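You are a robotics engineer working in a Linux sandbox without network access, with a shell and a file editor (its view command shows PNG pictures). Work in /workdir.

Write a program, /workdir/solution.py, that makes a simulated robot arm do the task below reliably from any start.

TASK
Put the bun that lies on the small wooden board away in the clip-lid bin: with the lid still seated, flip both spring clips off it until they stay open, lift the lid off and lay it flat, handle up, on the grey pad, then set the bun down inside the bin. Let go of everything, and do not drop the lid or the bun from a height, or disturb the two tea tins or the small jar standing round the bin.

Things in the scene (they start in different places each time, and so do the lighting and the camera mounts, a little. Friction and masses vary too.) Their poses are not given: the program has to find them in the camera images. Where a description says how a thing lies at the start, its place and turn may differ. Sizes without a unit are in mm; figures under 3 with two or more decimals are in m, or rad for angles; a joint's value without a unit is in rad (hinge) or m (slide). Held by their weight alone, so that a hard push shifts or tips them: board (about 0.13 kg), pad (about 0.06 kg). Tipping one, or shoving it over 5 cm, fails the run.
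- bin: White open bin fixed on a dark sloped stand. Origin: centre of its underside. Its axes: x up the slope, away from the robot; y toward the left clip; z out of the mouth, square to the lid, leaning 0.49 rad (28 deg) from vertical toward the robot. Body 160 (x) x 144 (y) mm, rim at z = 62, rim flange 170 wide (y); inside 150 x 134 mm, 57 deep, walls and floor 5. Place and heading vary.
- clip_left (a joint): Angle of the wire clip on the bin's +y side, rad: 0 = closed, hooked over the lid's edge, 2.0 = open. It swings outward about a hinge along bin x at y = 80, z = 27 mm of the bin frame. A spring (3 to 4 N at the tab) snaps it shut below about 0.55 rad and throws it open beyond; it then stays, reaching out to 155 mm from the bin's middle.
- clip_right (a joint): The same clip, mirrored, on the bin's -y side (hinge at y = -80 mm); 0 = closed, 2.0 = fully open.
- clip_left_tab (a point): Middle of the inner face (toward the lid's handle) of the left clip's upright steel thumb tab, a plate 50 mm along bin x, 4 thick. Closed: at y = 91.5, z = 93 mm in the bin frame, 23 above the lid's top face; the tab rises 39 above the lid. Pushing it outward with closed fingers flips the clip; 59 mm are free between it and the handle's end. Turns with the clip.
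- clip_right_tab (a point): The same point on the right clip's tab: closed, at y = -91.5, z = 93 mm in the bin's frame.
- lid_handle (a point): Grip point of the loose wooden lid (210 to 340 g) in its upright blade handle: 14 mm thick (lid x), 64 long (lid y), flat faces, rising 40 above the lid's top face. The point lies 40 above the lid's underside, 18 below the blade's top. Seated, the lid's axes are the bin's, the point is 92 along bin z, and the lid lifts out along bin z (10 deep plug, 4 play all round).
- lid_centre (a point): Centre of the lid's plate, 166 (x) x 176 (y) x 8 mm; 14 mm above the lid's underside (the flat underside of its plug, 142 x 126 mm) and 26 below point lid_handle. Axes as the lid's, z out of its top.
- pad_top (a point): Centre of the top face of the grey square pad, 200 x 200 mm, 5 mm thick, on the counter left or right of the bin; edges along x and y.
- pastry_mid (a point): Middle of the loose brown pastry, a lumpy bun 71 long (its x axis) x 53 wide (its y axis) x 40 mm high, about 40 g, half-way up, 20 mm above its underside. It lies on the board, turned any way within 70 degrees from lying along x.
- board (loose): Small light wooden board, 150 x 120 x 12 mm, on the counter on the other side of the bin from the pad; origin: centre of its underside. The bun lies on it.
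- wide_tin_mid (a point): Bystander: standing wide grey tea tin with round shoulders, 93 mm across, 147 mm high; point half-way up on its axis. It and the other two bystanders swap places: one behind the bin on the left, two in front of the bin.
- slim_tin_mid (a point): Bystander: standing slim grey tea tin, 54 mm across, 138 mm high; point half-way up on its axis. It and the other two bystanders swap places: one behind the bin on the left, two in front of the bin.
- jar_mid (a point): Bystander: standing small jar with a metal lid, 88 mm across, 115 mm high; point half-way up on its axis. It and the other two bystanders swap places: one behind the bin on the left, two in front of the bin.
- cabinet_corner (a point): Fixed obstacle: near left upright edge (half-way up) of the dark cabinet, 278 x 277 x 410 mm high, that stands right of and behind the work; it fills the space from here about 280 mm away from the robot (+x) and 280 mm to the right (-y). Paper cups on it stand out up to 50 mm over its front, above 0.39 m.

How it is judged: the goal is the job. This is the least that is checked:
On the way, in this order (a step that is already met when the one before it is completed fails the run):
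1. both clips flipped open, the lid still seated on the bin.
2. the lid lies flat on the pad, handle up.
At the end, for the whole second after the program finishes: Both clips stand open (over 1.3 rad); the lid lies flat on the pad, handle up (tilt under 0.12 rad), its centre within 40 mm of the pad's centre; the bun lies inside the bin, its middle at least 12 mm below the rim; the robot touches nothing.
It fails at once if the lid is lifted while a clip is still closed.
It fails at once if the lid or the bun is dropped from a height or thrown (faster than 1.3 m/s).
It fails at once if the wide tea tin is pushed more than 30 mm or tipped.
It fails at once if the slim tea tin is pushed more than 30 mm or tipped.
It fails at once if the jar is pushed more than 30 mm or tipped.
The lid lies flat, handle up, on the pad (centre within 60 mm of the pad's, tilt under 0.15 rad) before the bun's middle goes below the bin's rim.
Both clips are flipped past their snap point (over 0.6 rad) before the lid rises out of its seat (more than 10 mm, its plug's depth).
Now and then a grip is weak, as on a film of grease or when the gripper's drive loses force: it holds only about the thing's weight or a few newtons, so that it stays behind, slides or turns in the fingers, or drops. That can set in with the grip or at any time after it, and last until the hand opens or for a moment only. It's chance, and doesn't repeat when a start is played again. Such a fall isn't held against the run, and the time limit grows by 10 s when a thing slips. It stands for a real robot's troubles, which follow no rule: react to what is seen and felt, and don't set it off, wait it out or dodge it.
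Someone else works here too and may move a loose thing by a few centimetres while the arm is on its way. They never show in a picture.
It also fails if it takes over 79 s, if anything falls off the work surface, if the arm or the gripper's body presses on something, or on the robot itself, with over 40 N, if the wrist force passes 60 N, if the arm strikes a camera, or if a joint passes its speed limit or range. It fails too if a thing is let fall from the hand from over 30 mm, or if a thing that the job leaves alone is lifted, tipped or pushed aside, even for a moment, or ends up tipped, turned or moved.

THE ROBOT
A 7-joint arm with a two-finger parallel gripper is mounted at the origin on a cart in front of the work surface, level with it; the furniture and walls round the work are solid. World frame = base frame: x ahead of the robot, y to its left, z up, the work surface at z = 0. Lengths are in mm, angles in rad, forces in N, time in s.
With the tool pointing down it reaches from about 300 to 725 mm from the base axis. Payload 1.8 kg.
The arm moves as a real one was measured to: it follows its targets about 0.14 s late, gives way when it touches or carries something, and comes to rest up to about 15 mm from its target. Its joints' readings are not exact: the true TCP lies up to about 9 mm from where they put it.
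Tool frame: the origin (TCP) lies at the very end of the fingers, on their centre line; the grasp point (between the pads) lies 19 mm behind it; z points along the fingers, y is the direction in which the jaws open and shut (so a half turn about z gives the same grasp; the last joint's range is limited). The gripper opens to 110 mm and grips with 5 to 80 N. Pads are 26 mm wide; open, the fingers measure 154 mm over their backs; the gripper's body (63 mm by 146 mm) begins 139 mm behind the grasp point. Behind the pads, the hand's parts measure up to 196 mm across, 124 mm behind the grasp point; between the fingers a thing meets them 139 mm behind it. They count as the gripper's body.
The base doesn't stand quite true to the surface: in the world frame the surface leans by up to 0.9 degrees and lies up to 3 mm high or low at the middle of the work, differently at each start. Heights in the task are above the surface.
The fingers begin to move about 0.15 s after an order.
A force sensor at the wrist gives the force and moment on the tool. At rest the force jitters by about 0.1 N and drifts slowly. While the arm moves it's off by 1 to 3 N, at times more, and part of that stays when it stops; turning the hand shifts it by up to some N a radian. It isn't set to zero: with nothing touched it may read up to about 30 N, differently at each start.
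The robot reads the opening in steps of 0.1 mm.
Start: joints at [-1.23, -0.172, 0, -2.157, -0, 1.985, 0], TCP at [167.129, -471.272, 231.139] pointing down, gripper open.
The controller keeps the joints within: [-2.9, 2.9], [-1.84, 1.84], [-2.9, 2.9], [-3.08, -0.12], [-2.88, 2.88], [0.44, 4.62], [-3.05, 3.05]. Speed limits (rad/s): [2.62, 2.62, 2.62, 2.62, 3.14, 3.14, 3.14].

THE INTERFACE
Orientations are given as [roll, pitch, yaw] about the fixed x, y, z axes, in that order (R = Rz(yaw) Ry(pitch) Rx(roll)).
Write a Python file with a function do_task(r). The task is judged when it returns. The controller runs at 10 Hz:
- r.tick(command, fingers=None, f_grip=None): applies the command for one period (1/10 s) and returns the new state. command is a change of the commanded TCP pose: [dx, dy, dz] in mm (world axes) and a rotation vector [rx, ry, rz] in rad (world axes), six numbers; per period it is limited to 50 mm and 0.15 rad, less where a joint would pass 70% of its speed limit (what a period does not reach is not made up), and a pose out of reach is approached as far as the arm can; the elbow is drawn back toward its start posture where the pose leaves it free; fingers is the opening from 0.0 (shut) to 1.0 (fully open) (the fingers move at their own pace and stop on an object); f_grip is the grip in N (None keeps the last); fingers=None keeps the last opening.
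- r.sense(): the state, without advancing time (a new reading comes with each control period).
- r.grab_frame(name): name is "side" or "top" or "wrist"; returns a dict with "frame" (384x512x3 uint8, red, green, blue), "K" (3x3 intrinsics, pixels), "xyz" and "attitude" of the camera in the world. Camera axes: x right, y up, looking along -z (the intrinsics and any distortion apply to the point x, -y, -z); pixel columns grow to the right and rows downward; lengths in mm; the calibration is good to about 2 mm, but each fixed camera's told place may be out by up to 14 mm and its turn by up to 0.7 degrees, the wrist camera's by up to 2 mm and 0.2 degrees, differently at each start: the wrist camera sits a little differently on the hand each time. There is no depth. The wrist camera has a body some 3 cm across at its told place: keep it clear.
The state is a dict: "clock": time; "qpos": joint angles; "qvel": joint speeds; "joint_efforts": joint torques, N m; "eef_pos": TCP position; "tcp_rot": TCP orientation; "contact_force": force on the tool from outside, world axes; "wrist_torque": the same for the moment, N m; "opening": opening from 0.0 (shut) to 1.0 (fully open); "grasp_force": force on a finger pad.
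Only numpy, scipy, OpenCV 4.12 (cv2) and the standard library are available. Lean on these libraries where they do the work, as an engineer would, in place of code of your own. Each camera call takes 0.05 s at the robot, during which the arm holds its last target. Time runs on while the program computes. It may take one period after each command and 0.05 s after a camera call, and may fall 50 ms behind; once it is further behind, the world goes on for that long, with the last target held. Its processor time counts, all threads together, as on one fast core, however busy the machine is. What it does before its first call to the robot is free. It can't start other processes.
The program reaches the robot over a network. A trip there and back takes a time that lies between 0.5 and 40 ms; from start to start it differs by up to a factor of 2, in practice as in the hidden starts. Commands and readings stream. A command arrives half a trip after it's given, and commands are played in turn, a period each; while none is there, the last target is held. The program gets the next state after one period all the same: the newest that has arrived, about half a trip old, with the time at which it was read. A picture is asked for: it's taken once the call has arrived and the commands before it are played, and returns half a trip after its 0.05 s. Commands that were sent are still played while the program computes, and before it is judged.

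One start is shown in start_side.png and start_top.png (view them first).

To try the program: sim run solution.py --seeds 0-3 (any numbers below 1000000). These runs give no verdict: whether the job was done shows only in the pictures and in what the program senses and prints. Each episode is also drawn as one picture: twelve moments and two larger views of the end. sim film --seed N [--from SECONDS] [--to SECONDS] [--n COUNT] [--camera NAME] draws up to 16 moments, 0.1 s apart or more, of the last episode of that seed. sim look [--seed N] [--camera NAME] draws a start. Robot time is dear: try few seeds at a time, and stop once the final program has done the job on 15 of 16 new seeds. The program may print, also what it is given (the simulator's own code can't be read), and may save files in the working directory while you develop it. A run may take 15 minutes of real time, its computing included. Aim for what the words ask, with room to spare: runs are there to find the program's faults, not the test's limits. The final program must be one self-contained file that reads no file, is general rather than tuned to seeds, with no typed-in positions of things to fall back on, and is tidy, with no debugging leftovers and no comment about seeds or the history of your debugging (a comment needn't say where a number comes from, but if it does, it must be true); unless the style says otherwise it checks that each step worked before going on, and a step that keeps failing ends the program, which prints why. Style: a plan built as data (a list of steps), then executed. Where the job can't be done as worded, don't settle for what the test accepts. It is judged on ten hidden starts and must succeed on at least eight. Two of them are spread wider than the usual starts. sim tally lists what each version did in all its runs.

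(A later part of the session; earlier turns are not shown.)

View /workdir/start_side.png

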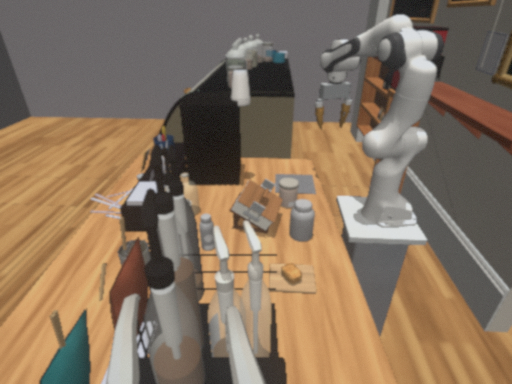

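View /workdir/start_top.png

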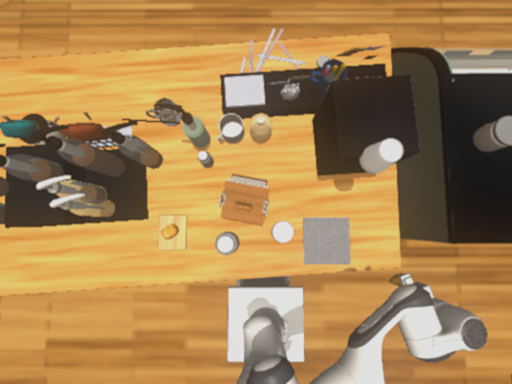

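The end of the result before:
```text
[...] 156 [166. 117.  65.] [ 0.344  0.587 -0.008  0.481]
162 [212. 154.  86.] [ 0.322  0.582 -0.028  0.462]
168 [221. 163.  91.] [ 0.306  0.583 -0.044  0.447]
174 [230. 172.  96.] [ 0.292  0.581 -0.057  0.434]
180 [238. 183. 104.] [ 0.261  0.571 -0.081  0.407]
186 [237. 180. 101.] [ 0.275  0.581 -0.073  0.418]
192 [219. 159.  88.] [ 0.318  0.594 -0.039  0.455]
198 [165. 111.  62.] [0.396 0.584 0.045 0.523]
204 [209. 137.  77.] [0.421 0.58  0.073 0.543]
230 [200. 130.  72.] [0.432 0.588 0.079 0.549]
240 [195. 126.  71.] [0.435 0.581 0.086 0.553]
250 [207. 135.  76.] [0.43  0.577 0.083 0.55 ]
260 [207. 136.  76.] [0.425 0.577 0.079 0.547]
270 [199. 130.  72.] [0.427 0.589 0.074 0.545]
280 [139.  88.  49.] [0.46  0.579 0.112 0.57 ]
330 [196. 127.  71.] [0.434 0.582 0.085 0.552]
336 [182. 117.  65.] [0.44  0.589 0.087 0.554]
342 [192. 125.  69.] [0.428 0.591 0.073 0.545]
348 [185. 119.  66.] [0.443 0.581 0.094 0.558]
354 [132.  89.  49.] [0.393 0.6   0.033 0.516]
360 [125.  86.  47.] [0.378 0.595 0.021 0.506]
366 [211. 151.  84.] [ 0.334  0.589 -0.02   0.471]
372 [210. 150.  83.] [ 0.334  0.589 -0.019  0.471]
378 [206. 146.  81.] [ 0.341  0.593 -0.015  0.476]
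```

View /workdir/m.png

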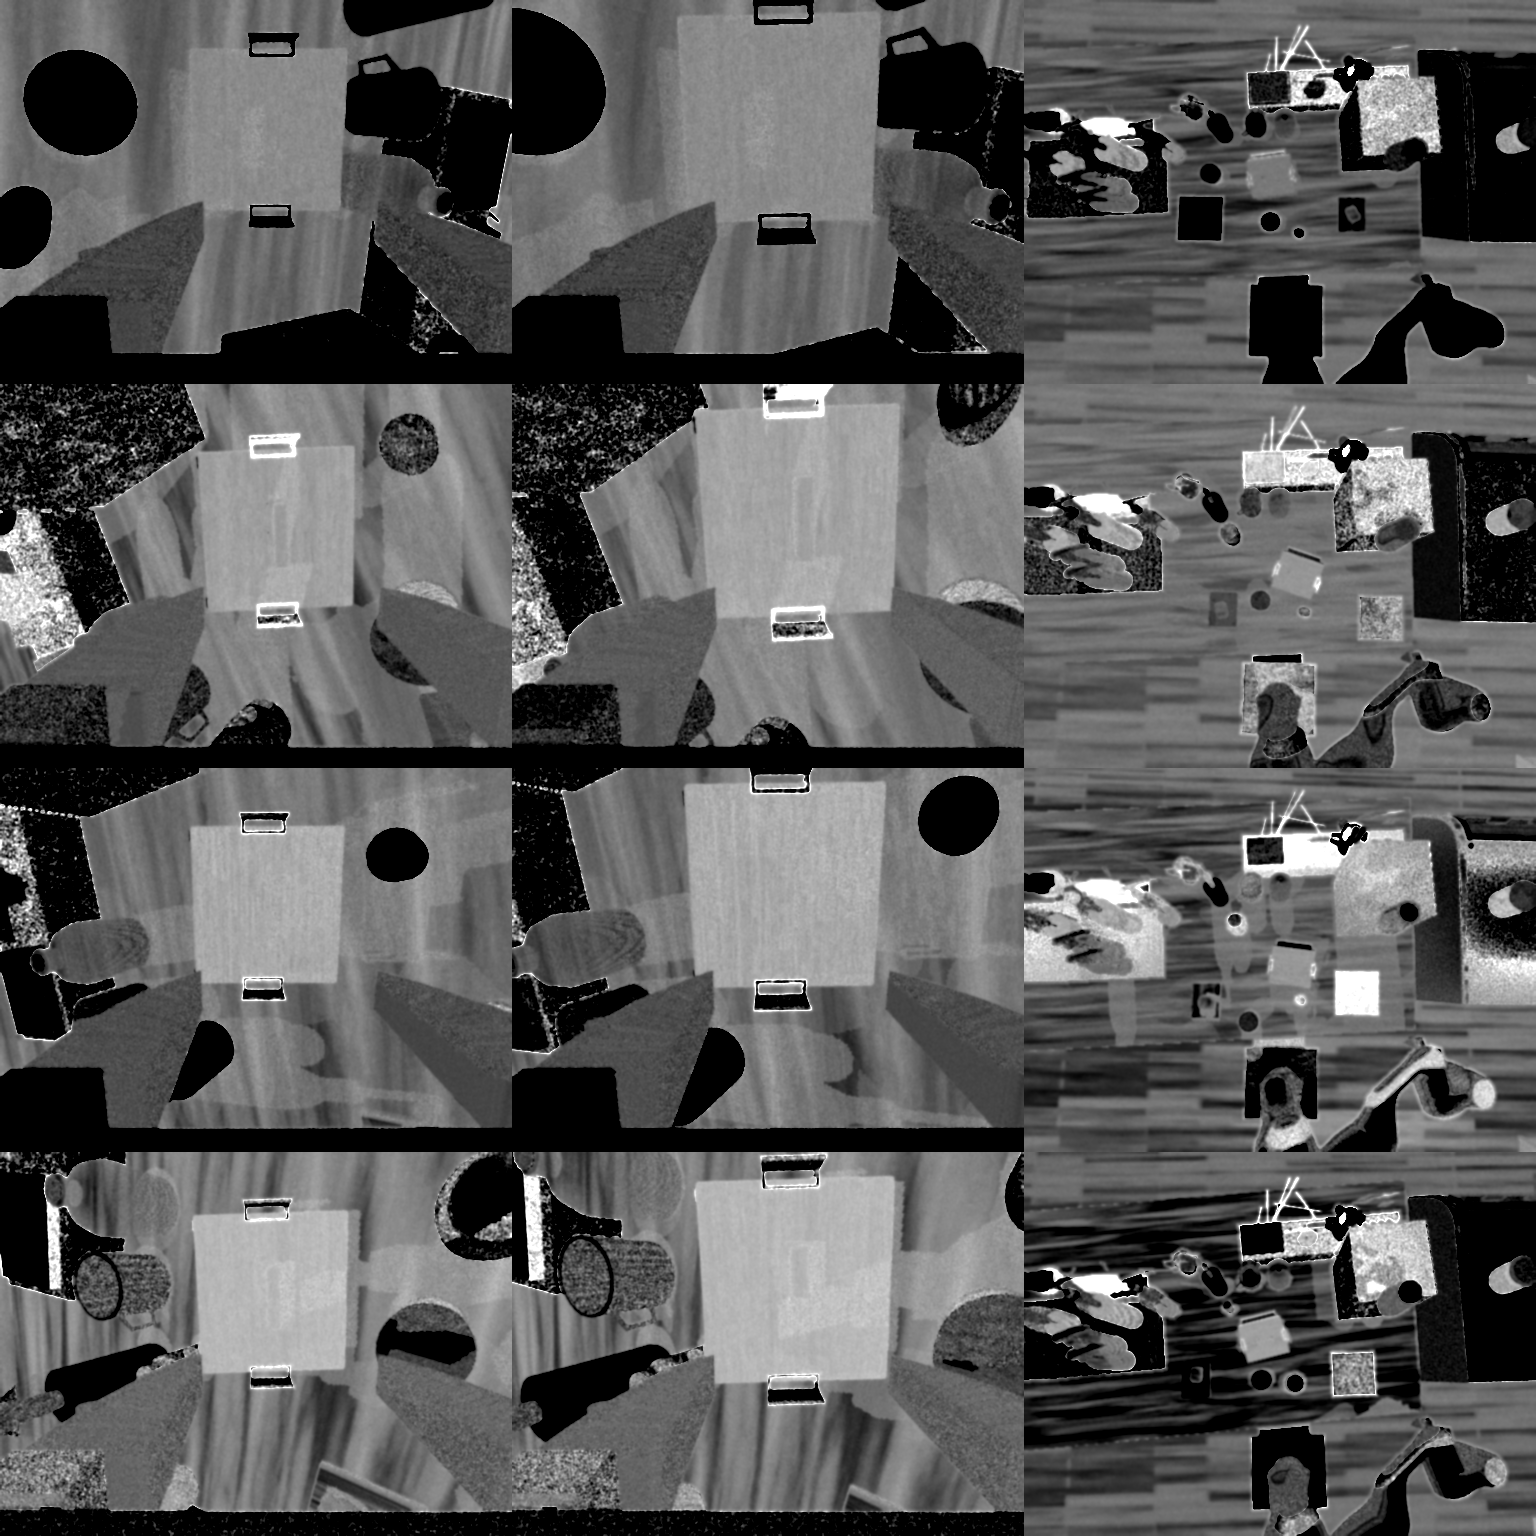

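```bash
cd /workdir; cat > solution.py <<'E'
"""Put the bun away in the clip-lid bin.

The overhead camera gives rough places, the wrist camera exact ones (known outlines are fitted
to shadow-free colour channels), and the wrist force sensor tells when a thing has touched down.
The job is the list PLAN at the end of this file. Units: mm, rad, N, s.
"""
from collections import Counter, deque
from typing import Callable, NamedTuple, Optional

import cv2
import numpy as np
from scipy.ndimage import uniform_filter1d
from scipy.optimize import differential_evolution
from scipy.spatial.transform import Rotation as Rot

cv2.setNumThreads(1)

# Sizes of the things.
BIN_SLOPE = 0.49
BIN_FLOOR = 5                      # heights in the bin's frame
SEATED_LID = 66
STAND_HEIGHT = 56                  # of the bin's origin; only centres the camera search
LID_HALF = np.array([83, 88, 4])
LID_UNDERSIDE = 14                 # below the lid's centre
HANDLE_THICKNESS = 14
PAD_HALF, PAD_TOP = 100, 5
BOARD_TOP = 12
BUN_HALF = np.array([35.5, 26.5, 20])
TIN_SHOULDER = 130

# The hand, and how it is used.
JAW_SPAN = 110
WRIST_TURN = 1.95                  # largest hand yaw relative to the arm's own direction
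TRAVEL_HEIGHT = 215                # of the TCP: a carried lid clears the tins and the bin
LID_GRIP_HEIGHT = 12               # TCP above the lid's centre
BUN_GRIP_DEPTH = 12                # TCP below the bun's middle
LID_OPENING = 50
LID_FORCE, BUN_FORCE = 60, 25
TRIES = 4


class StepFailed(Exception):
    """A step did not have its effect."""


def require(condition, why):
    if not condition:
        raise StepFailed(why)


# ---------------------------------------------------------------- geometry

class Frame(NamedTuple):
    origin: np.ndarray
    rot: Rot

    def at(self, local):
        return self.origin + np.asarray(local, float) @ self.rot.as_matrix().T

    def local(self, point):
        return (point - self.origin) @ self.rot.as_matrix()

    def shifted(self, local):
        return Frame(self.at(local), self.rot)

    def __matmul__(self, other):
        return Frame(self.at(other.origin), self.rot * other.rot)

    def inverse(self):
        return Frame(self.local(np.zeros(3)), self.rot.inv())

    @property
    def tilt(self):
        return np.arccos(np.clip(self.rot.as_matrix()[2, 2], -1, 1))

    @property
    def heading(self):
        x_axis = self.rot.as_matrix()[:, 0]
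        return np.arctan2(x_axis[1], x_axis[0])


def level(point, heading=0.0):
    return Frame(np.asarray(point, float), Rot.from_euler("z", heading))


def pointing_down(yaw):
    return Rot.from_euler("xyz", [np.pi, 0, yaw])


# A hand pose is [x, y, z, lean about x, lean about y, yaw]. Its yaw does not wrap, so
# interpolating between two poses never turns the last joint the wrong way round.

def pose_rotation(pose):
    return Rot.from_rotvec([pose[3], pose[4], 0]) * pointing_down(pose[5])


def hand_pose(hand):
    fingers = hand.rot.apply([0, 0, 1])
    axis = np.cross([0, 0, -1], fingers)
    sine = np.linalg.norm(axis)
    lean = axis / max(sine, 1e-9) * np.arctan2(sine, -fingers[2])
    yaw = Frame(hand.origin, Rot.from_rotvec(-lean) * hand.rot).heading
    bearing = np.arctan2(hand.origin[1], hand.origin[0])
    yaw = bearing + (yaw - bearing + np.pi) % (2 * np.pi) - np.pi
    return np.r_[hand.origin, lean[:2], yaw]


def facing(thing, point, turn):
    """The hand pose at a point of a thing's frame, pointing along its -z, turned about it."""
    return hand_pose(Frame(thing.at(point), thing.rot * pointing_down(turn)))


def best_turn(thing, turns, preferred_yaw):
    """Of equivalent turns, the one nearest a yaw among those that suit the last joint."""
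    bearing = np.arctan2(thing.origin[1], thing.origin[0])

    def cost(turn):
        yaw = facing(thing, [0, 0, 0], turn)[5]
        return abs(yaw - preferred_yaw) + 100 * max(0, abs(yaw - bearing) - WRIST_TURN)
    return min(turns, key=cost)


def raised(pose, height):
    return np.r_[pose[:2], max(pose[2], height), pose[3:]]


def patch(xs, ys, z):
    x, y = np.meshgrid(xs, ys, indexing="ij")
    return np.dstack([x, y, np.full(x.shape, float(z))])


# ---------------------------------------------------------------- pictures

def ramp(value, zero, one):
    return np.clip((value - zero) / (one - zero), 0, 1).astype(np.float32)


class Picture:
    """A camera frame as colour ratios, which shadows hardly change."""

    def __init__(self, shot, shift=0.0):
        self.K = shot["K"]
        self.eye = np.asarray(shot["xyz"], float) + shift
        self.axes = Rot.from_euler("xyz", shot["attitude"]).as_matrix() @ np.diag([1, -1, -1])
        rgb = cv2.GaussianBlur(shot["frame"].astype(np.float32), (0, 0), 0.8)
        red, green, blue = cv2.split(cv2.log(rgb + 1))
        self.light = green
        self.yellow = green - blue
        self.red = red - green - 0.6 * self.yellow + 0.04 * (green - 4.6)   # blind to wood grain
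        wooden = (self.yellow > 0.4) & (self.yellow < 0.8) & (green > np.log(50))
        self.counter_yellow = float(np.median(self.yellow[wooden]))
        self.counter_red = float(np.median(self.red[wooden]))
        self.grey = ramp(self.yellow / self.counter_yellow, 0.7, 0.3)
        self.pale = self.grey * ramp(green, np.log(25), np.log(45))         # grey, but not black
        self.visible = np.ones_like(green)

    def project(self, points):
        image = (points - self.eye) @ (self.axes @ self.K.T)
        return image[..., :2] / image[..., 2:]

    def sample(self, channel, points):
        """A channel's values at a two-dimensional array of world points; 0 outside the picture."""
        return cv2.remap(channel, self.project(points).astype(np.float32), None, cv2.INTER_LINEAR)

    def hide_fingers(self, hand, opening):
        for side in (1, -1):
            corners = [[x, side * (opening / 2 + y), z] for x in (-16, 16)
                       for y, z in ((-2, 3), (7, 3), (-2, -140), (48, -140))]
            hull = cv2.convexHull(self.project(hand.at(corners)).astype(np.int32))
            cv2.fillConvexPoly(self.visible, hull, 0)


# Overhead camera: stencils slid over a map of the counter.

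CELL = 4.0


def counter_map(height):
    return patch(np.arange(220, 790, CELL), np.arange(-620, 660, CELL), height)


def stencil_axes(reach):
    steps = np.arange(-round(reach / CELL), round(reach / CELL) + 1) * CELL
    return np.meshgrid(steps, steps, indexing="ij")


def mean_over(image, stencil):
    kernel = (stencil / stencil.sum()).astype(np.float32)
    return cv2.filter2D(image, -1, kernel, borderType=cv2.BORDER_REPLICATE)


def peak(score, points):
    index = np.unravel_index(np.argmax(score), score.shape)
    return float(score[index]), points[index].copy()


def spot_closed_bin(picture):
    """Score and frame of the seated lid: wood between two grey clips and the white back wall."""
    points = counter_map(STAND_HEIGHT + SEATED_LID * np.cos(BIN_SLOPE))
    grey, pale = picture.sample(picture.grey, points), picture.sample(picture.pale, points)
    u, v = stencil_axes(132)
    found = []
    for heading in np.arange(-0.7, 0.71, 0.07):
        x = u * np.cos(heading) + v * np.sin(heading)
        y = v * np.cos(heading) - u * np.sin(heading)
        marks = [mean_over(pale, (abs(x + 6) < 22) & (abs(y - side) < 8)) for side in (88, -88)]
        marks.append(mean_over(pale, (abs(x - 83) < 7) & (abs(y) < 70)))
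        plate = mean_over(grey, (abs(x) < 64) & (abs(y) < 68))
        score, centre = peak(np.min(marks, axis=0) + np.mean(marks, axis=0) - 4 * plate, points)
        found.append((score, Frame(centre, Rot.from_euler("xyz", [0, -BIN_SLOPE, heading]))))
    return max(found, key=lambda candidate: candidate[0])


def spot_pad(picture, near=None):
    """Score and centre of the grey square."""
    points = counter_map(PAD_TOP)
    grey, pale = picture.sample(picture.grey, points), picture.sample(picture.pale, points)
    distance = np.max(np.abs(stencil_axes(PAD_HALF + 12)), axis=0)
    score = (mean_over((grey + pale) / 2, distance < PAD_HALF)
             - 0.5 * mean_over(pale, distance > PAD_HALF))
    if near is not None:
        score[np.linalg.norm(points - near, axis=2) > 90] = 0
    return peak(score, points)


def bun_scores(picture):
    """Map of how much yellower a bun-sized spot is than the ring round it."""
    points = counter_map(BOARD_TOP + BUN_HALF[2])
    yellow = picture.sample(picture.yellow, points) / picture.counter_yellow
    grey = picture.sample(picture.grey, points)
    distance = np.hypot(*stencil_axes(56))
    ring = np.where(grey > 0.8, 1, yellow).astype(np.float32)
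    return mean_over(yellow, distance < 22) - mean_over(ring, (distance > 38) & (distance < 54))


def spot_obstacles(picture, pad):
    """Points (x, y) of the tall grey things: the tins, the jar and the bin."""
    points = counter_map(TIN_SHOULDER)
    tall = cv2.morphologyEx((picture.sample(picture.pale, points) > 0.6).astype(np.uint8),
                            cv2.MORPH_OPEN, np.ones((5, 5), np.uint8))
    points = points[tall > 0]
    rays = points - picture.eye
    on_counter = picture.eye + rays * (pad[2] - picture.eye[2]) / rays[:, 2:]
    return points[np.abs(on_counter - pad)[:, :2].max(axis=1) > PAD_HALF + 6, :2]


def clearance(obstacles, footprint, half_size):
    """Distance from a level rectangle to the nearest obstacle; negative if they overlap."""
    local = (obstacles - footprint.origin[:2]) @ footprint.rot.as_matrix()[:2, :2]
    beyond = np.abs(local) - half_size
    distance = np.linalg.norm(np.maximum(beyond, 0), axis=1) + np.minimum(beyond.max(axis=1), 0)
    return distance.min(initial=1000)


# Wrist camera: outlines fitted in space.

def fit_frame(score, guess, spread, population=60):
    """The best frame within a spread (shift, rotation vector) of a guess, and its score.

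    score(place) rates many frames at once; place(points) puts model points into each of them.
    """
    axes = guess.rot.as_matrix()

    def cost(offsets):
        turned = axes @ Rot.from_rotvec(offsets[3:].T).as_matrix()
        origins = guess.at(offsets[:3].T)[:, None]
        return -score(lambda points: origins + points @ turned.transpose(0, 2, 1))

    spread = np.asarray(spread, float)
    rng = np.random.default_rng(0)
    best = differential_evolution(
        cost, list(zip(-spread, spread)), strategy="randtobest1bin", recombination=0.9,
        mutation=(0.4, 0.9), init=rng.uniform(-spread, spread, (population, 6)), maxiter=90,
        tol=0.002, polish=False, vectorized=True, updating="deferred", rng=rng)
    return guess @ Frame(best.x[:3], Rot.from_rotvec(best.x[3:])), -best.fun


def edge_steps(picture, layers, place, outline, normals, gaps):
    """Inside minus outside of each layer across an outline: [frame, gap, point, layer]."""
    offsets = np.multiply.outer(np.outer([-1, 1], gaps), normals)
    values = picture.sample(cv2.merge([*layers, picture.visible]) if isinstance(layers, list)
                            else layers, place((outline + offsets).reshape(-1, 3)))
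    inside, outside = values.reshape(len(values), 2, len(gaps), len(outline), -1).swapaxes(0, 1)
    return (inside - outside)[..., :-1] * (inside[..., -1:] * outside[..., -1:] > 0.99)


def hook_points(side):
    """The bar with which a closed clip lies on the lid, in the bin's frame."""
    return patch(np.linspace(-19, 19, 7), [side * 78], SEATED_LID + 6).reshape(-1, 3)


def tab_points(side, angle):
    """A clip's thumb tab at a hinge angle, in the bin's frame."""
    along, up, _ = patch(np.linspace(-20, 20, 5), [54, 66, 78], 0).reshape(-1, 3).T
    out = 13.5
    return np.c_[along, side * (80 + out * np.cos(angle) + up * np.sin(angle)),
                 27 + up * np.cos(angle) - out * np.sin(angle)]


def fit_lid(picture, lid_red, guess, spread, clipped=False, population=60):
    """The lid's frame from its outline, helped by the clips' hooks while they lie on it."""
    contrast = max(lid_red - picture.counter_red, 0.04)
    lid_like = (ramp(cv2.GaussianBlur(picture.red, (0, 0), 0.8), lid_red - contrast, lid_red)
                * ramp(picture.yellow / picture.counter_yellow, 0.35, 0.7))
    layers = cv2.merge([lid_like, picture.light, picture.visible])
    eye = guess.local(picture.eye)
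    outline, normals = [], []
    for normal in np.array([[1, 0, 0], [-1, 0, 0], [0, 1, 0], [0, -1, 0]]):
        side_in_view = eye @ normal > LID_HALF @ abs(normal)
        for along in np.linspace(-0.92, 0.92, 14):
            point = normal + along * np.cross(normal, [0, 0, 1])
            outline.append(LID_HALF * (point + [0, 0, -0.8 if side_in_view else 0.8]))
            normals.append(normal)
    outline, normals = np.array(outline), np.array(normals)
    hooks = np.vstack([hook_points(1), hook_points(-1)]) - [0, 0, SEATED_LID]

    def score(place):
        steps = edge_steps(picture, layers, place, outline, normals, [1.2, 3, 8, 20])
        total = steps[..., 0].mean(axis=(1, 2))
        total += 0.25 * np.minimum(np.abs(steps[:, 0, :, 1]) / 0.25, 1).mean(axis=1)
        if clipped:
            total += 0.15 * picture.sample(picture.grey, place(hooks)).mean(axis=1)
        return total
    return fit_frame(score, guess, spread, population)


def fit_bun(picture, guess, spread):
    """The bun's level frame from its outline, whose size gives the distance."""
    angles = np.linspace(0, 2 * np.pi, 36, endpoint=False)
    normals = np.c_[np.cos(angles), np.sin(angles), 0 * angles]
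    outline = BUN_HALF * np.sign(normals) * np.abs(normals) ** 0.75
    yellow = np.clip(picture.yellow / picture.counter_yellow, 0.6, 1.35)
    layers = cv2.merge([yellow, picture.visible])
    sight = picture.eye - guess.origin
    squarely = Rot.align_vectors([sight], [[0, 0, 1]])[0]

    def score(place):
        return edge_steps(picture, layers, place, outline, normals, [1.5, 3, 6, 14]).mean((1, 2, 3))
    found, quality = fit_frame(score, Frame(guess.origin, squarely * guess.rot), spread)
    return level(found.origin, Frame(found.origin, squarely.inv() * found.rot).heading), quality


def fit_pad(picture, lid):
    """The pad's centre from the part of it that shows round a lid lying on it."""
    steps = np.arange(-60, 61) * CELL
    points = level(lid.origin - [0, 0, LID_UNDERSIDE]).at(patch(steps, steps, 0))
    evidence = (picture.pale - (1 - picture.grey)) * picture.visible
    corners = lid.at((LID_HALF + 2) * np.array([[1, 1, 1], [1, -1, 1], [-1, -1, 1], [-1, 1, 1]]))
    cv2.fillConvexPoly(evidence, picture.project(corners).astype(np.int32), 0)
    square = np.max(np.abs(stencil_axes(PAD_HALF)), axis=0) < PAD_HALF
    return peak(mean_over(picture.sample(evidence, points), square), points)


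# ---------------------------------------------------------------- the arm

class Arm:
    """Smooth moves with the arm's standing error trimmed away, and moves that stop on contact."""

    LAG = 1.7                                          # periods by which the arm trails its target
    TRIM_LIMIT = np.array([20, 20, 20, 0.06, 0.06, 0.06])

    def __init__(self, robot):
        self.robot = robot
        self.state = robot.sense()
        self.goal = self.sent = hand_pose(self.hand)
        self.trail = deque([self.goal] * 4, maxlen=4)
        self.forces = deque([self.state["contact_force"]], maxlen=3)
        self.trim = np.zeros(6)
        self.fingers = self.grip = None
        self.held_width = None

    @property
    def hand(self):
        return Frame(self.state["eef_pos"], Rot.from_euler("xyz", self.state["tcp_rot"]))

    @property
    def opening(self):
        return self.state["opening"] * JAW_SPAN

    def step(self, goal, gain=0.3):
        expected = self.trail[-2] + (self.trail[-2] - self.trail[-3]) * (1 - self.LAG)
        recent = self.trail[-1] - self.trail[0]
        motion = np.linalg.norm(recent[:3]) + 300 * np.linalg.norm(recent[3:])
        error = expected - hand_pose(self.hand)
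        self.trim += gain / (1 + (motion / 12) ** 2) * error
        self.trim = np.clip(self.trim * (0.85 if motion > 60 else 1),
                            -self.TRIM_LIMIT, self.TRIM_LIMIT)
        target = goal + self.trim
        turn = pose_rotation(target) * pose_rotation(self.sent).inv()
        self.state = self.robot.tick(np.r_[target[:3] - self.sent[:3], turn.as_rotvec()],
                                     self.fingers, self.grip)
        self.goal, self.sent = goal, target
        self.trail.append(goal)
        self.forces.append(self.state["contact_force"])
        if self.held_width is not None and self.opening < 0.4 * self.held_width:
            self.held_width = None
            raise StepFailed("it slipped out of the fingers")

    def wait(self, periods, gain=0.0):
        for _ in range(periods):
            self.step(self.goal, gain)

    def settle(self, tolerance=2.0):
        self.wait(2, gain=0.3)
        for _ in range(12):
            error = self.goal - hand_pose(self.hand)
            if np.linalg.norm(error[:3]) < tolerance and np.linalg.norm(error[3:]) < tolerance / 100:
                return
            self.step(self.goal)

    def path(self, poses, speed, turn_speed=1.1):
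        """One pose per period through the waypoints, with corners and ends rounded off."""
        corners = np.array([self.goal, *poses])
        legs = np.diff(corners, axis=0)
        durations = np.maximum(np.linalg.norm(legs[:, :3], axis=1) / speed,
                               np.linalg.norm(legs[:, 3:], axis=1) / turn_speed)
        times = np.r_[0, np.cumsum(durations + 1e-6)]
        clock = np.arange(-1, np.ceil(times[-1] * 10) + 3) / 10
        straight = np.column_stack([np.interp(clock, times, column) for column in corners.T])
        return uniform_filter1d(straight, 5, axis=0, mode="nearest")

    def move(self, *poses, speed=350):
        for pose in self.path(poses, speed):
            self.step(pose)

    def travel(self, pose, speed=350):
        """Go to a pose over the top of everything."""
        self.move(raised(self.goal, TRAVEL_HEIGHT), raised(pose, TRAVEL_HEIGHT), pose, speed=speed)

    def feel(self, *poses, speed, limit):
        """Move until a force of limit opposes the motion; tell whether that happened."""
        rest = np.mean(self.forces, axis=0)
        backward = self.goal[:3] - poses[-1][:3]
        backward /= np.linalg.norm(backward)

        def resisted():
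            return (self.forces[-1] - rest) @ backward > limit
        for pose in [*self.path(poses, speed), poses[-1], poses[-1]]:
            self.step(pose)
            if resisted():
                self.wait(1)
                if resisted():
                    ahead = (self.hand.origin - self.goal[:3]) @ backward
                    self.step(self.goal + np.r_[max(ahead, 0) * backward, 0, 0, 0], gain=0)
                    self.wait(2)
                    return True
        return False

    def set_fingers(self, width, force=None):
        self.fingers, self.grip = float(np.clip(width / JAW_SPAN, 0, 1)), force

    def close(self, force):
        """Close the fingers until they stand still; return the width between them."""
        self.set_fingers(0, force)
        self.wait(4)
        for _ in range(15):
            before = self.opening
            self.wait(1)
            if abs(self.opening - before) < 0.3:
                break
        return self.opening

    def release(self, width):
        self.held_width = None
        self.set_fingers(width)
        self.wait(5)

    def back_off(self, distance, speed=200):
        """Withdraw along the fingers."""
        self.move(self.goal - np.r_[pose_rotation(self.goal).apply([0, 0, distance]), 0, 0, 0],
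                  speed=speed)

    def look(self):
        picture = Picture(self.robot.grab_frame("wrist"))
        self.state = self.robot.sense()
        picture.hide_fingers(self.hand, self.opening)
        return picture


# ---------------------------------------------------------------- the steps

class Job:
    """What is known of the scene."""

    def __init__(self, robot):
        self.arm = Arm(robot)
        self.overhead_shift = np.zeros(3)     # brings the overhead camera into the arm's frame
        self.bin = self.lid = self.bun = None
        self.pad = self.obstacles = None
        self.lid_red = None
        self.turn = None                      # of the hand about the lid's z
        self.lid_in_hand = None
        self.lid_disturbed = self.lid_on_pad = False
        self.bare_bun_scores = None
        self.bun_disturbed = self.bun_in_bin = False

    def overhead(self):
        return Picture(self.arm.robot.grab_frame("top"), self.overhead_shift)

    def view_lid(self, height=180):
        """Take a picture from where the whole lid shows above the fingers."""
        self.arm.set_fingers(JAW_SPAN)
        point = [0, -45 * np.sign(self.turn), height]
        self.arm.travel(facing(self.lid, point, self.turn))
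        self.arm.wait(3, gain=0.3)
        return self.arm.look()

    def measure_lid_in_hand(self):
        """Update how the lid sits in the fingers; return how far it has slid along them."""
        picture = self.arm.look()
        hand = self.arm.hand
        self.lid, quality = fit_lid(picture, self.lid_red, hand @ self.lid_in_hand,
                                    [5, 20, 30, 0.4, 0.03, 0.04])
        self.lid_in_hand = hand.inverse() @ self.lid
        print("in hand", self.lid_in_hand.origin, self.lid_in_hand.rot.as_euler("xyz"), quality)  # DEBUG
        return self.lid_in_hand.origin[2] - LID_GRIP_HEIGHT


def survey(job):
    picture = job.overhead()
    quality, job.lid = spot_closed_bin(picture)
    require(quality > 0.8, "the closed bin is not in the overhead picture")
    quality, job.pad = spot_pad(picture)
    require(quality > 0.6, "the pad is not in the overhead picture")
    toward_pad = np.sign(job.pad[1] - job.lid.origin[1]) * np.pi / 2
    job.turn = best_turn(job.lid, [np.pi / 2, -np.pi / 2], toward_pad)
    print("survey", job.lid.origin, job.lid.heading, job.pad, job.turn)  # DEBUG


def measure_bin(job):
    picture = job.view_lid()
    middle = np.linspace(-45, 45, 20)
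    job.lid_red = float(np.median(picture.sample(picture.red, job.lid.at(patch(middle, middle, 4)))))
    lid, quality = fit_lid(picture, job.lid_red, job.lid, [45, 45, 30, 0.04, 0.04, 0.15],
                           clipped=True, population=100)
    print("bin", lid.origin, lid.rot.as_euler("xyz"), quality, job.lid_red, picture.counter_red)  # DEBUG
    require(quality > 0.4, "the lid's outline is not clear")
    job.overhead_shift = lid.origin - job.lid.origin
    job.pad = job.pad + job.overhead_shift
    job.lid, job.bin = lid, lid.shifted([0, 0, -SEATED_LID])


def flip_clip(job, side):
    """Lower the shut fingers between handle and tab, then sweep outward past the snap point."""
    arm = job.arm

    def at(y, z):
        return facing(job.bin, [0, side * y, z], job.turn)
    arm.set_fingers(0, BUN_FORCE)
    arm.move(at(61, 132), speed=250)
    arm.settle(3)
    blocked = arm.feel(at(61, 84), speed=70, limit=8)
    if not blocked:
        arm.settle()
        blocked = arm.feel(at(95, 82), at(130, 76), speed=60, limit=18)
    arm.back_off(56)
    require(not blocked, "the fingers ran into something")


def check_clips(job):
    picture = job.view_lid()
    for side, name in ((1, "left"), (-1, "right")):
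        band = job.bin.at(patch(np.linspace(-19, 19, 15), side * np.arange(68, 84), SEATED_LID + 6))
        hook = picture.sample(picture.grey, band).mean(axis=0).max()
        print(name, hook, [round(picture.sample(picture.grey, job.bin.at(tab_points(side, a))[None]).mean(), 2) for a in (0, .5, 1, 1.5, 2)])  # DEBUG
        require(hook < 0.35, f"the {name} clip still lies on the lid")
    job.lid, quality = fit_lid(picture, job.lid_red, job.lid, [8, 8, 6, 0.04, 0.04, 0.06])
    print("lid", job.lid.origin, job.lid.rot.as_euler("xyz"), quality)  # DEBUG


def find_lid(job):
    """Look for the lid again if it has been handled since it was last measured."""
    if not job.lid_disturbed:
        return
    raise StepFailed("todo")


def grip_lid(job):
    arm = job.arm
    arm.set_fingers(LID_OPENING)
    arm.move(facing(job.lid, [0, 0, 65], job.turn), speed=250)
    arm.settle(3)
    job.lid_disturbed = True
    blocked = arm.feel(facing(job.lid, [0, 0, LID_GRIP_HEIGHT], job.turn), speed=70, limit=8)
    if not blocked:
        arm.settle()
    width = 0 if blocked else arm.close(LID_FORCE)
    print("lid width", width, arm.state["grasp_force"])  # DEBUG
    if abs(width - HANDLE_THICKNESS) > 6:
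        arm.release(LID_OPENING)
        arm.back_off(60)
        raise StepFailed("the fingers missed the handle")
    arm.held_width = width
    job.lid_in_hand = arm.hand.inverse() @ job.lid


def lift_lid(job):
    arm = job.arm
    arm.back_off(24, speed=50)
    arm.wait(2)
    slide = job.measure_lid_in_hand()
    require(slide < 10, "the lid stayed behind")


def carry_lid(job):
    arm = job.arm
    picture = job.overhead()
    quality, pad = spot_pad(picture, near=job.pad)
    print("pad", pad, quality)  # DEBUG
    if quality > 0.8:
        job.pad = pad
    job.obstacles = spot_obstacles(picture, job.pad)
    spots = [job.pad + [x, y, 0] for x in (0, -8, 8) for y in (0, -8, 8)]
    spot = max(spots, key=lambda p: min(clearance(job.obstacles, level(p), LID_HALF[1]), 25))
    yaw = best_turn(level(spot), np.arange(-2, 2) * np.pi / 2, arm.goal[5])
    clear = raised(arm.goal, TRAVEL_HEIGHT)
    arm.move((arm.goal + clear) / 2, clear * [1, 1, 1, 0.3, 0.3, 1],
             facing(level([*spot[:2], TRAVEL_HEIGHT]), [0, 0, 0], yaw), speed=250)
    job.lid_target = level(spot + [0, 0, LID_UNDERSIDE], yaw - job.turn)


def lay_lid(job):
    arm = job.arm
    arm.wait(2)
    job.measure_lid_in_hand()

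    def at(height):
        return hand_pose(job.lid_target.shifted([0, 0, height]) @ job.lid_in_hand.inverse())
    arm.move(raised(at(0), TRAVEL_HEIGHT))
    arm.move(at(25), speed=200)
    arm.settle(3)
    landed = arm.feel(at(-25), speed=30, limit=5)
    job.lid = arm.hand @ job.lid_in_hand
    print("landed", landed, job.lid.origin, job.lid_target.origin)  # DEBUG
    require(landed, "the lid touched nothing")
    arm.release(LID_OPENING)
    arm.back_off(60)


def check_lid(job):
    picture = job.view_lid(height=230)
    job.lid, quality = fit_lid(picture, job.lid_red, job.lid, [25, 25, 15, 0.25, 0.25, 0.2])
    seen, pad = fit_pad(picture, job.lid)
    print("laid", job.lid.origin, job.lid.tilt, quality, pad, seen, job.pad)  # DEBUG
    job.lid_on_pad = True


def find_bun(job):
    arm = job.arm
    picture = job.overhead()
    job.obstacles = spot_obstacles(picture, job.pad)
    quality, point = peak(bun_scores(picture), counter_map(BOARD_TOP + BUN_HALF[2]))
    print("bun top", quality, point)  # DEBUG
    arm.set_fingers(JAW_SPAN)
    bun = level(point)
    arm.travel(facing(bun, [-40, 0, TRAVEL_HEIGHT - point[2]], 0))
    arm.wait(3, gain=0.3)
    job.bun, quality = fit_bun(arm.look(), bun, [70, 70, 25, 0.01, 0.01, np.pi / 2])
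    print("bun", job.bun.origin, job.bun.heading, quality)  # DEBUG
    require(quality > 0.08, "the bun is not there")


def choose_bun_grip(job):
    """Turn and opening: across the bun's width, unless that brings the hand too near a tin."""
    def room(grip):
        turn, opening = grip
        footprint = level(job.bun.origin, job.bun.heading + turn)
        return min(clearance(job.obstacles, footprint, [22, opening / 2 + 36]), 15)
    turn, opening = max([(0, 84), (0, 72), (0.3, 80), (-0.3, 80), (np.pi / 2, 94)], key=room)
    print("grip", turn, opening, room((turn, opening)))  # DEBUG
    return best_turn(job.bun, [turn, turn + np.pi], 0), opening


def grip_bun(job):
    arm = job.arm
    for _ in range(3):
        turn, opening = choose_bun_grip(job)
        arm.set_fingers(opening)
        hover = facing(job.bun, [0, 0, 45], turn)
        arm.move(raised(hover, arm.goal[2]), hover, speed=250)
        arm.settle(3)
        before = job.bun
        job.bun, quality = fit_bun(arm.look(), before, [50, 50, 15, 0.01, 0.01, 0.6])
        print("bun", job.bun.origin, job.bun.heading, quality)  # DEBUG
        require(quality > 0.08, "the bun is no longer there")
        if np.linalg.norm((job.bun.origin - before.origin)[:2]) < 8:
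            break
    arm.move(facing(job.bun, [0, 0, 35], turn))
    arm.feel(facing(job.bun, [0, 0, -BUN_GRIP_DEPTH], turn), speed=50, limit=5)
    width = arm.close(BUN_FORCE)
    print("bun width", width, arm.state["grasp_force"], arm.hand.origin)  # DEBUG
    if not 30 < width < 80:
        arm.release(opening)
        arm.back_off(60)
        raise StepFailed("the fingers missed the bun")
    arm.held_width = width
    job.bun_disturbed = True


def carry_bun(job):
    arm = job.arm
    arm.back_off(30, speed=80)
    arm.travel(facing(job.bin, [-22, 0, 125], 0), speed=300)


def lay_bun(job):
    arm = job.arm
    arm.move(facing(job.bin, [-22, 0, 50], 0), speed=150)
    arm.settle(3)
    landed = arm.feel(facing(job.bin, [-22, 0, BIN_FLOOR - 6], 0), speed=30, limit=4)
    print("bun landed", landed, job.bin.local(arm.hand.origin))  # DEBUG
    arm.release(arm.opening + 22)
    arm.back_off(110, speed=150)


def check_bun(job):
    arm = job.arm
    arm.set_fingers(JAW_SPAN)
    arm.travel(facing(job.bin, [-60, 0, 190], 0))
    arm.wait(3)
    picture = arm.look()
    inside = job.bin.at(patch(np.arange(-74, 75, 2), np.arange(-66, 67, 2), BIN_FLOOR + BUN_HALF[2]))
    area = 4 * picture.sample((1 - picture.grey) * picture.visible, inside).sum()
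    print("area", area)  # DEBUG
    require(area > 1500, "the bun is not in the bin")


# ---------------------------------------------------------------- the plan

class Step(NamedTuple):
    name: str
    action: Callable
    args: tuple = ()
    back_to: Optional[str] = None      # where to go on after a failure; by default this step
    unless: Optional[str] = None       # a fact of the job that makes this step needless


PLAN = [
    Step("survey the counter", survey),
    Step("measure the bin", measure_bin),
    Step("flip the left clip", flip_clip, (1,)),
    Step("flip the right clip", flip_clip, (-1,)),
    Step("check the clips", check_clips, back_to="flip the left clip"),
    Step("find the lid", find_lid),
    Step("grip the lid", grip_lid, back_to="find the lid"),
    Step("lift the lid", lift_lid, back_to="find the lid"),
    Step("carry the lid", carry_lid, back_to="find the lid"),
    Step("lay the lid on the pad", lay_lid, back_to="find the lid"),
    Step("check the lid", check_lid, back_to="find the lid"),
    Step("find the bun", find_bun),
    Step("grip the bun", grip_bun, back_to="find the bun"),
    Step("carry the bun", carry_bun, back_to="find the bun"),
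    Step("lay the bun in the bin", lay_bun, back_to="find the bun"),
    Step("check the bun", check_bun, back_to="find the bun"),
]


def do_task(r):
    job = Job(r)
    names = [step.name for step in PLAN]
    failures = Counter()
    index = 0
    while index < len(PLAN):
        step = PLAN[index]
        index += 1
        if step.unless and getattr(job, step.unless):
            continue
        print(f"{job.arm.state['clock']:5.1f} {step.name}")  # DEBUG
        try:
            step.action(job, *step.args)
        except StepFailed as why:
            failures[step.name] += 1
            print(f"{job.arm.state['clock']:.1f} s: could not {step.name}: {why}")
            if failures[step.name] == TRIES:
                print(f"Giving up: '{step.name}' failed {TRIES} times.")
                return
            index = names.index(step.back_to or step.name)
    print("Done: the clips are open, the lid is on the pad and the bun is in the bin.")
E
cat > t1.py <<'E'
from solution import *
import pickle,glob,time
np.set_printoptions(precision=3,suppress=True,linewidth=200)
ims=[]
def draw(im,pic,P,c=(0,255,0)):
    cv2.polylines(im,[(pic.project(P)*16).round().astype(np.int32)],True,c,1,cv2.LINE_AA,4)
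Q=np.array([[1,1,1],[1,-1,1],[-1,-1,1],[-1,1,1]])
rng=np.random.default_rng(1)
for fn in sorted(glob.glob('d/s1*.pkl')):
    log,shots=pickle.load(open(fn,'rb')); S={t:(f,s) for t,n,f,s in shots}
    def P(k):
        f,s=S[k]; p=Picture(f); p.hide_fingers(Frame(s['eef_pos'],Rot.from_euler('xyz',s['tcp_rot'])),s['opening']*110); 
        im=f['frame'][...,::-1].copy(); im[p.visible==0]//=2; return p,im
    top=Picture(S['start'][0]); q,lid=spot_closed_bin(top); print(q,lid.origin,lid.heading)
    pic,im=P('bin'); m=np.linspace(-45,45,20); lr=float(np.median(pic.sample(pic.red,lid.at(patch(m,m,4)))))
    print(lr,pic.counter_red)
    for cl in (True,False):
      for k in range(4):
        g=Frame(lid.origin+(k>0)*rng.uniform(-12,12,3),lid.rot)
        t=time.process_time(); l,q=fit_lid(pic,lr,g,[45,45,30,.04,.04,.15],cl,100); print(' ',l.origin,l.rot.as_euler('xyz'),round(q,3),round(time.process_time()-t,2))
        if cl: draw(im,pic,l.at(Q*LID_HALF)); L=l
    for s in (1,-1): draw(im,pic,L.at(hook_points(s)-[0,0,66]),(0,0,255))
    pic,im2=P('bin2'); l,q=fit_lid(pic,lr,L,[8,8,8,.04,.04,.06],True); print('  2:',l.origin,l.rot.as_euler('xyz'),q)
    q,pt=peak(bun_scores(top),counter_map(32)); pic,im2=P('bun'); print(q,pt)
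    for k in range(3):
        t=time.process_time();b,q=fit_bun(pic,level(pt+rng.uniform(-15,15,3)*[1,1,.3]),[70,70,25,.01,.01,np.pi/2]); print('  ',b.origin,b.heading,q,time.process_time()-t)
        draw(im2,pic,b.at(Q*BUN_HALF*[1,1,0]))
    # board reference
    o=np.array([n*[75,60,0]+a*np.cross(n,[0,0,1])*[75,60,0] for n in np.array([[1,0,0],[-1,0,0],[0,1,0],[0,-1,0]]) for a in np.linspace(-.9,.9,10)]); nn=np.repeat([[1,0,0],[-1,0,0],[0,1,0],[0,-1,0]],10,0)
    lay=cv2.merge([-np.clip(pic.yellow,0,pic.counter_yellow),pic.visible])
    bd,q=fit_frame(lambda pl:edge_steps(pic,lay,pl,o,nn,[1,3,8,20]).mean((1,2,3)),level([*b.origin[:2],12]),[50,50,20,.01,.01,.1]); print('  board',bd.origin,b.origin[2]-bd.origin[2])
    ims.append(np.hstack([im,im2]))
cv2.imwrite('m.png',cv2.resize(np.vstack([np.hstack(ims[:2]),np.hstack(ims[2:])]),None,fx=1,fy=1))
E
python3 t1.py
```

View /workdir/m.png

```text
1.9419310092926025 [612.     80.    114.234] 0.1400000000000008
0.03602391481399536 -0.004934501834213734
  [605.588  78.301 115.79 ] [-0.02  -0.451  0.166] 1.021 0.13
  [605.626  78.329 115.764] [-0.015 -0.451  0.167] 1.02 0.09
  [605.639  78.408 115.311] [-0.031 -0.451  0.168] 1.019 0.09
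  [605.658  78.358 115.597] [-0.025 -0.45   0.166] 1.021 0.09
  [606.521  78.178 113.428] [-0.01  -0.456  0.168] 0.914 0.09
  [606.49   77.887 114.128] [ 0.007 -0.452  0.166] 0.916 0.09
  [606.529  78.112 113.023] [-0.01  -0.463  0.171] 0.913 0.11
  [606.523  77.959 114.122] [ 0.009 -0.451  0.166] 0.916 0.12
  2: [606.151  78.051 115.929] [-0.032 -0.412  0.172] 0.9376583099365234
0.6225489974021912 [ 472. -272.   32.]
   [ 462.939 -279.912   36.583] 0.48161044684450727 0.5519136786460876 0.047789669000000146
   [ 463.128 -279.78    36.431] 0.48837744710607894 0.5522911548614502 0.04166462500000012
   [ 463.085 -279.803   35.891] 0.4910150391600764 0.5522911548614502 0.0438123629999998
  board [ 462.972 -281.162   14.673] 21.218902933638034
1.9833393096923828 [524.    -68.    114.234] -0.3499999999999996
0.09228703379631042 0.021924108266830444
  [522.536 -54.11  122.502] [-0.026 -0.529 -0.305] 0.997 0.12
  [523.001 -54.319 121.267] [-0.008 -0.528 -0.308] 0.995 0.11
  [522.604 -54.185 122.732] [-0.027 -0.525 -0.306] 0.997 0.11
  [522.598 -54.208 122.628] [-0.023 -0.527 -0.306] 0.997 0.11
  [524.279 -54.221 118.275] [-0.022 -0.518 -0.306] 0.896 0.09
  [524.043 -54.013 118.691] [-0.025 -0.526 -0.306] 0.897 0.08
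  [524.204 -54.232 118.52 ] [-0.027 -0.518 -0.305] 0.896 0.07
  [524.205 -54.07  118.498] [-0.02  -0.52  -0.308] 0.896 0.1
  2: [522.766 -54.215 121.741] [-0.016 -0.523 -0.299] 0.9301687479019165
0.507642388343811 [380. 248.  32.]
   [376.324 257.587  39.181] 0.2958265786801424 0.459035724401474 0.04792442799999996
   [376.455 257.631  39.926] 0.2945746319804765 0.45860883593559265 0.04513634400000033
   [376.331 257.573  39.061] 0.2973419025163726 0.4591694474220276 0.040740966000000434
  board [380.371 256.506  15.261] 23.79987122078339
1.9206801652908325 [484.    -36.    114.234] -0.13999999999999943
0.10716330260038376 0.005593491718173027
  [496.144 -30.062 119.112] [ 0.02  -0.482 -0.101] 1.023 0.09
  [496.456 -30.045 118.809] [ 0.02  -0.479 -0.1  ] 1.023 0.08
  [496.304 -30.137 119.242] [ 0.017 -0.474 -0.1  ] 1.023 0.08
  [496.352 -30.075 119.35 ] [ 0.018 -0.464 -0.1  ] 1.023 0.1
  [496.909 -29.947 117.106] [ 0.001 -0.495 -0.099] 0.906 0.07
  [496.919 -29.954 117.131] [ 0.005 -0.49  -0.1  ] 0.906 0.06
  [497.054 -29.979 117.039] [-0.001 -0.49  -0.101] 0.906 0.06
  [496.929 -29.823 117.257] [-0.004 -0.494 -0.099] 0.906 0.07
  2: [496.793 -29.446 118.914] [ 0.003 -0.455 -0.105] 0.9579001665115356
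0.6069624423980713 [324. 320.  32.]
   [342.461 332.434  37.026] 1.5277316887544636 0.589194655418396 0.04373609099999953
   [342.531 332.561  39.047] 1.518108251988255 0.5892918705940247 0.03435741799999992
   [342.496 332.379  37.867] 1.523003474647236 0.5894331336021423 0.031924697
  board [350.097 339.047  17.16 ] 20.707661823903692
1.9552513360977173 [560.     84.    114.234] 0.21000000000000085
0.14189156889915466 0.024738285690546036
  [557.339  90.875 116.629] [ 0.029 -0.499  0.23 ] 1.071 0.09
  [557.405  90.849 116.658] [ 0.03  -0.495  0.23 ] 1.072 0.11
  [557.691  90.995 116.577] [ 0.027 -0.477  0.231] 1.07 0.1
  [557.549  90.945 116.594] [ 0.029 -0.486  0.231] 1.072 0.12
  [558.222  91.104 115.158] [ 0.025 -0.484  0.23 ] 0.967 0.11
  [558.208  91.059 115.046] [ 0.026 -0.491  0.231] 0.967 0.09
  [558.333  91.101 114.819] [ 0.026 -0.488  0.23 ] 0.967 0.08
  [558.42   91.107 114.791] [ 0.028 -0.481  0.23 ] 0.967 0.07
  2: [557.152  90.499 117.351] [ 0.055 -0.5    0.229] 0.9986597299575806
0.7373390197753906 [416. 380.  32.]
   [422.218 387.918  36.794] -0.13299559107454306 0.5435802340507507 0.02965951000000011
   [422.327 388.077  36.556] -0.13233019033814747 0.5437543392181396 0.02717112500000063
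   [422.4   388.057  37.305] -0.12417554017160617 0.5436276197433472 0.0288783110000006
  board [400.448 392.771  13.031] 24.274093044896702
```

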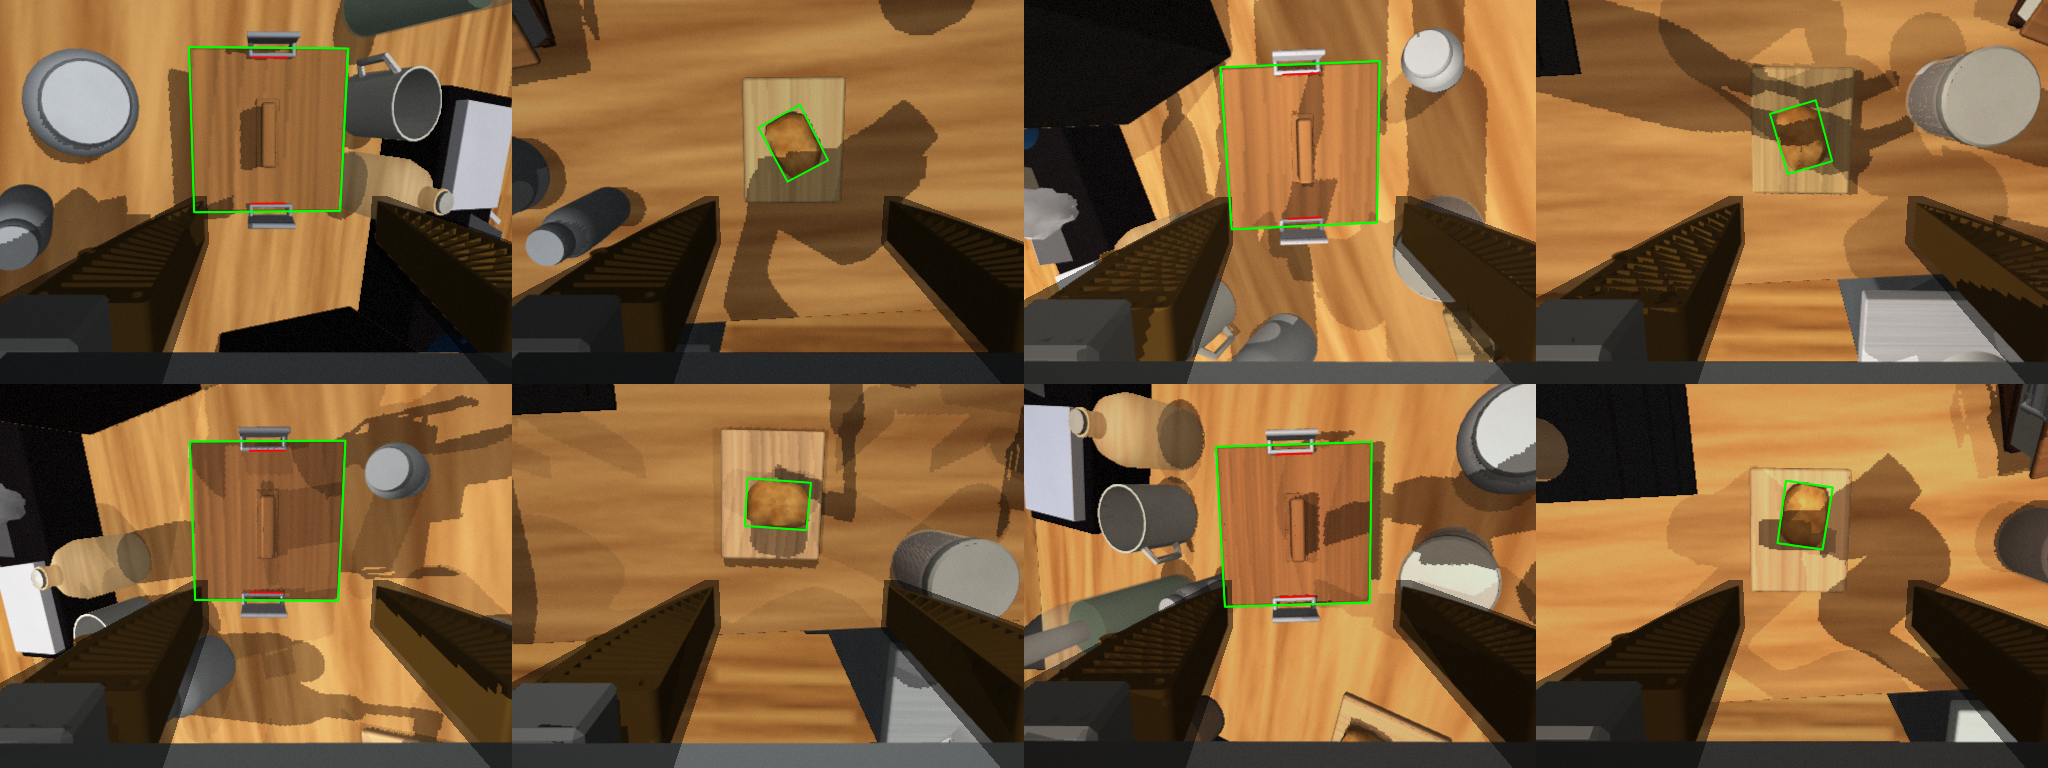

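```bash
cd /workdir; sed -i 's/\[side \* 78\]/[side * 79.5]/; s/\[45, 45, 30, 0.04, 0.04, 0.15\]/[45, 45, 30, 0.008, 0.008, 0.15]/; s/\[8, 8, 6, 0.04, 0.04, 0.06\]/[8, 8, 6, 0.008, 0.008, 0.06]/' solution.py
cat > wrap.txt <<'E'

import pickle as _pk, time as _tm
np.set_printoptions(precision=2,suppress=True,linewidth=200)
_real=do_task
class _Rec:
    def __init__(s,r): s.r=r; s.log=[]; s.shots=[]
    def sense(s): return s.r.sense()
    def tick(s,c,f=None,g=None):
        st=s.r.tick(c,f,g); s.log.append((st,np.array(c),f,g,_arm[0].goal.copy(),_arm[0].trim.copy())); return st
    def grab_frame(s,n):
        f=s.r.grab_frame(n); s.shots.append((n,f,s.r.sense())); return f
_arm=[]
_init=Arm.__init__
def _i(self,r): _arm[:]=[self]; _init(self,r)
Arm.__init__=_i
def do_task(r):
    rec=_Rec(r); name='%d'%(_tm.time_ns()//1000%10**10); print('REC',name)
    try: _real(rec); rec.grab_frame('top')
    finally:
        print('max|q7|',max(abs(l[0]['qpos'][6]) for l in rec.log))
        _pk.dump((rec.log,rec.shots),open('/workdir/d/r%s.pkl'%name,'wb'))
E
cat > dev.sh <<'E'
cat solution.py wrap.txt > dev.py; sim run dev.py --seeds $1 | tee -a runs.log
E
cat > sheet.py <<'E'
import sys,pickle,cv2,numpy as np
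ims=[]
for n in sys.argv[1:]:
    log,shots=pickle.load(open(f'd/r{n}.pkl','rb'))
    for i,(c,f,s) in enumerate(shots):
        im=f['frame'][...,::-1].copy(); cv2.putText(im,f"{i} {s['clock']:.1f}",(5,20),0,.7,(255,255,255),2); ims.append(im)
while len(ims)%4: ims.append(ims[0]*0)
cv2.imwrite('m.png',np.vstack([np.hstack(ims[i:i+4]) for i in range(0,len(ims),4)]))
E
cat > trace.py <<'E'
import sys,pickle,numpy as np
np.set_printoptions(precision=1,suppress=True,linewidth=200,floatmode='fixed')
log,shots=pickle.load(open(f'd/r{sys.argv[1]}.pkl','rb')); f0=log[0][0]['contact_force']
for s,c,f,g,goal,trim in log:
    if float(sys.argv[2])<=s['clock']<=float(sys.argv[3]): print(f"{s['clock']:.1f}",s['eef_pos'],'err',s['eef_pos']-goal[:3],'trim',trim[:3],'F',s['contact_force']-f0,f"op {s['opening']*110:.1f} gf {s['grasp_force']:.1f}",'M',(s['wrist_torque']-log[0][0]['wrist_torque'])*1000//10)
E
time sh dev.sh 0
```

```text
seed 0: ran (50.19 s, 0.22 s of it while the program computed)
  peaks (forces smoothed over 0.04 s; joint_speed as a share of its limit): {'wrist_N': 10.27, 'joint_speed': 0.33}
  printed:
    REC 5295834004
      0.0 survey the counter
    survey [592.    84.   114.23] -0.41999999999999965 [436. 456.   5.] 1.5707963267948966
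      0.0 measure the bin
    bin [584.23  88.95 118.49] [-0.01 -0.48 -0.39] 1.11806321144104 0.12488938868045807 -0.0023250249214470387
      3.4 flip the left clip
      8.8 flip the right clip
     14.7 check the clips
    left 0.0 [np.float32(0.26), np.float32(0.6), np.float32(0.33), np.float32(0.33), np.float32(0.99)]
    right 0.0 [np.float32(0.8), np.float32(0.09), np.float32(0.0), np.float32(0.2), np.float32(0.99)]
    lid [584.69  89.27 117.82] [ 0.   -0.48 -0.39] 1.0645219087600708
     15.9 find the lid
     15.9 grip the lid
    lid width 11.778461538461539 59.97533000211669
     20.8 lift the lid
    in hand [-2.43  0.89 11.92] [-3.12 -0.01  1.57] 0.6772752404212952
     21.9 carry the lid
    pad [428. 460.   5.] 0.8785470724105835
     24.4 lay the lid on the pad
    in hand [-2.81  0.25 10.96] [-3.12 -0.    1.57] 0.7004129886627197
    landed True [426.52 448.11  28.76] [428. 452.  19.]
     30.2 check the lid
    laid [427.16 449.39  28.39] 0.006550624412220084 1.0027192831039429 [639.16 209.39  14.39] 0.3406825065612793 [428. 460.   5.]
     31.6 find the bun
    bun top 0.634837806224823 [ 364. -204.   32.]
    bun [ 374.81 -217.84   36.1 ] -1.3907412040183567 0.6121429204940796
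     34.2 grip the bun
    grip 0 84 15
    bun [ 374.11 -218.07   39.6 ] -1.4158717006233732 0.5948858261108398
    bun width 48.499547511312215 24.999976839171723 [ 374.27 -218.3    26.64]
     39.3 carry the bun
     42.5 lay the bun in the bin
    bun landed True [-20.17   2.81  15.78]
     47.6 check the bun
    area 3267.2031
    Done: the clips are open, the lid is on the pad and the bun is in the bin.
    max|q7| 1.4805882146572709
seed 0 drawn, picture: /workdir/pics/film_7_0.png
1 run

real	0m53.912s
user	0m0.033s
sys	0m0.012s
```

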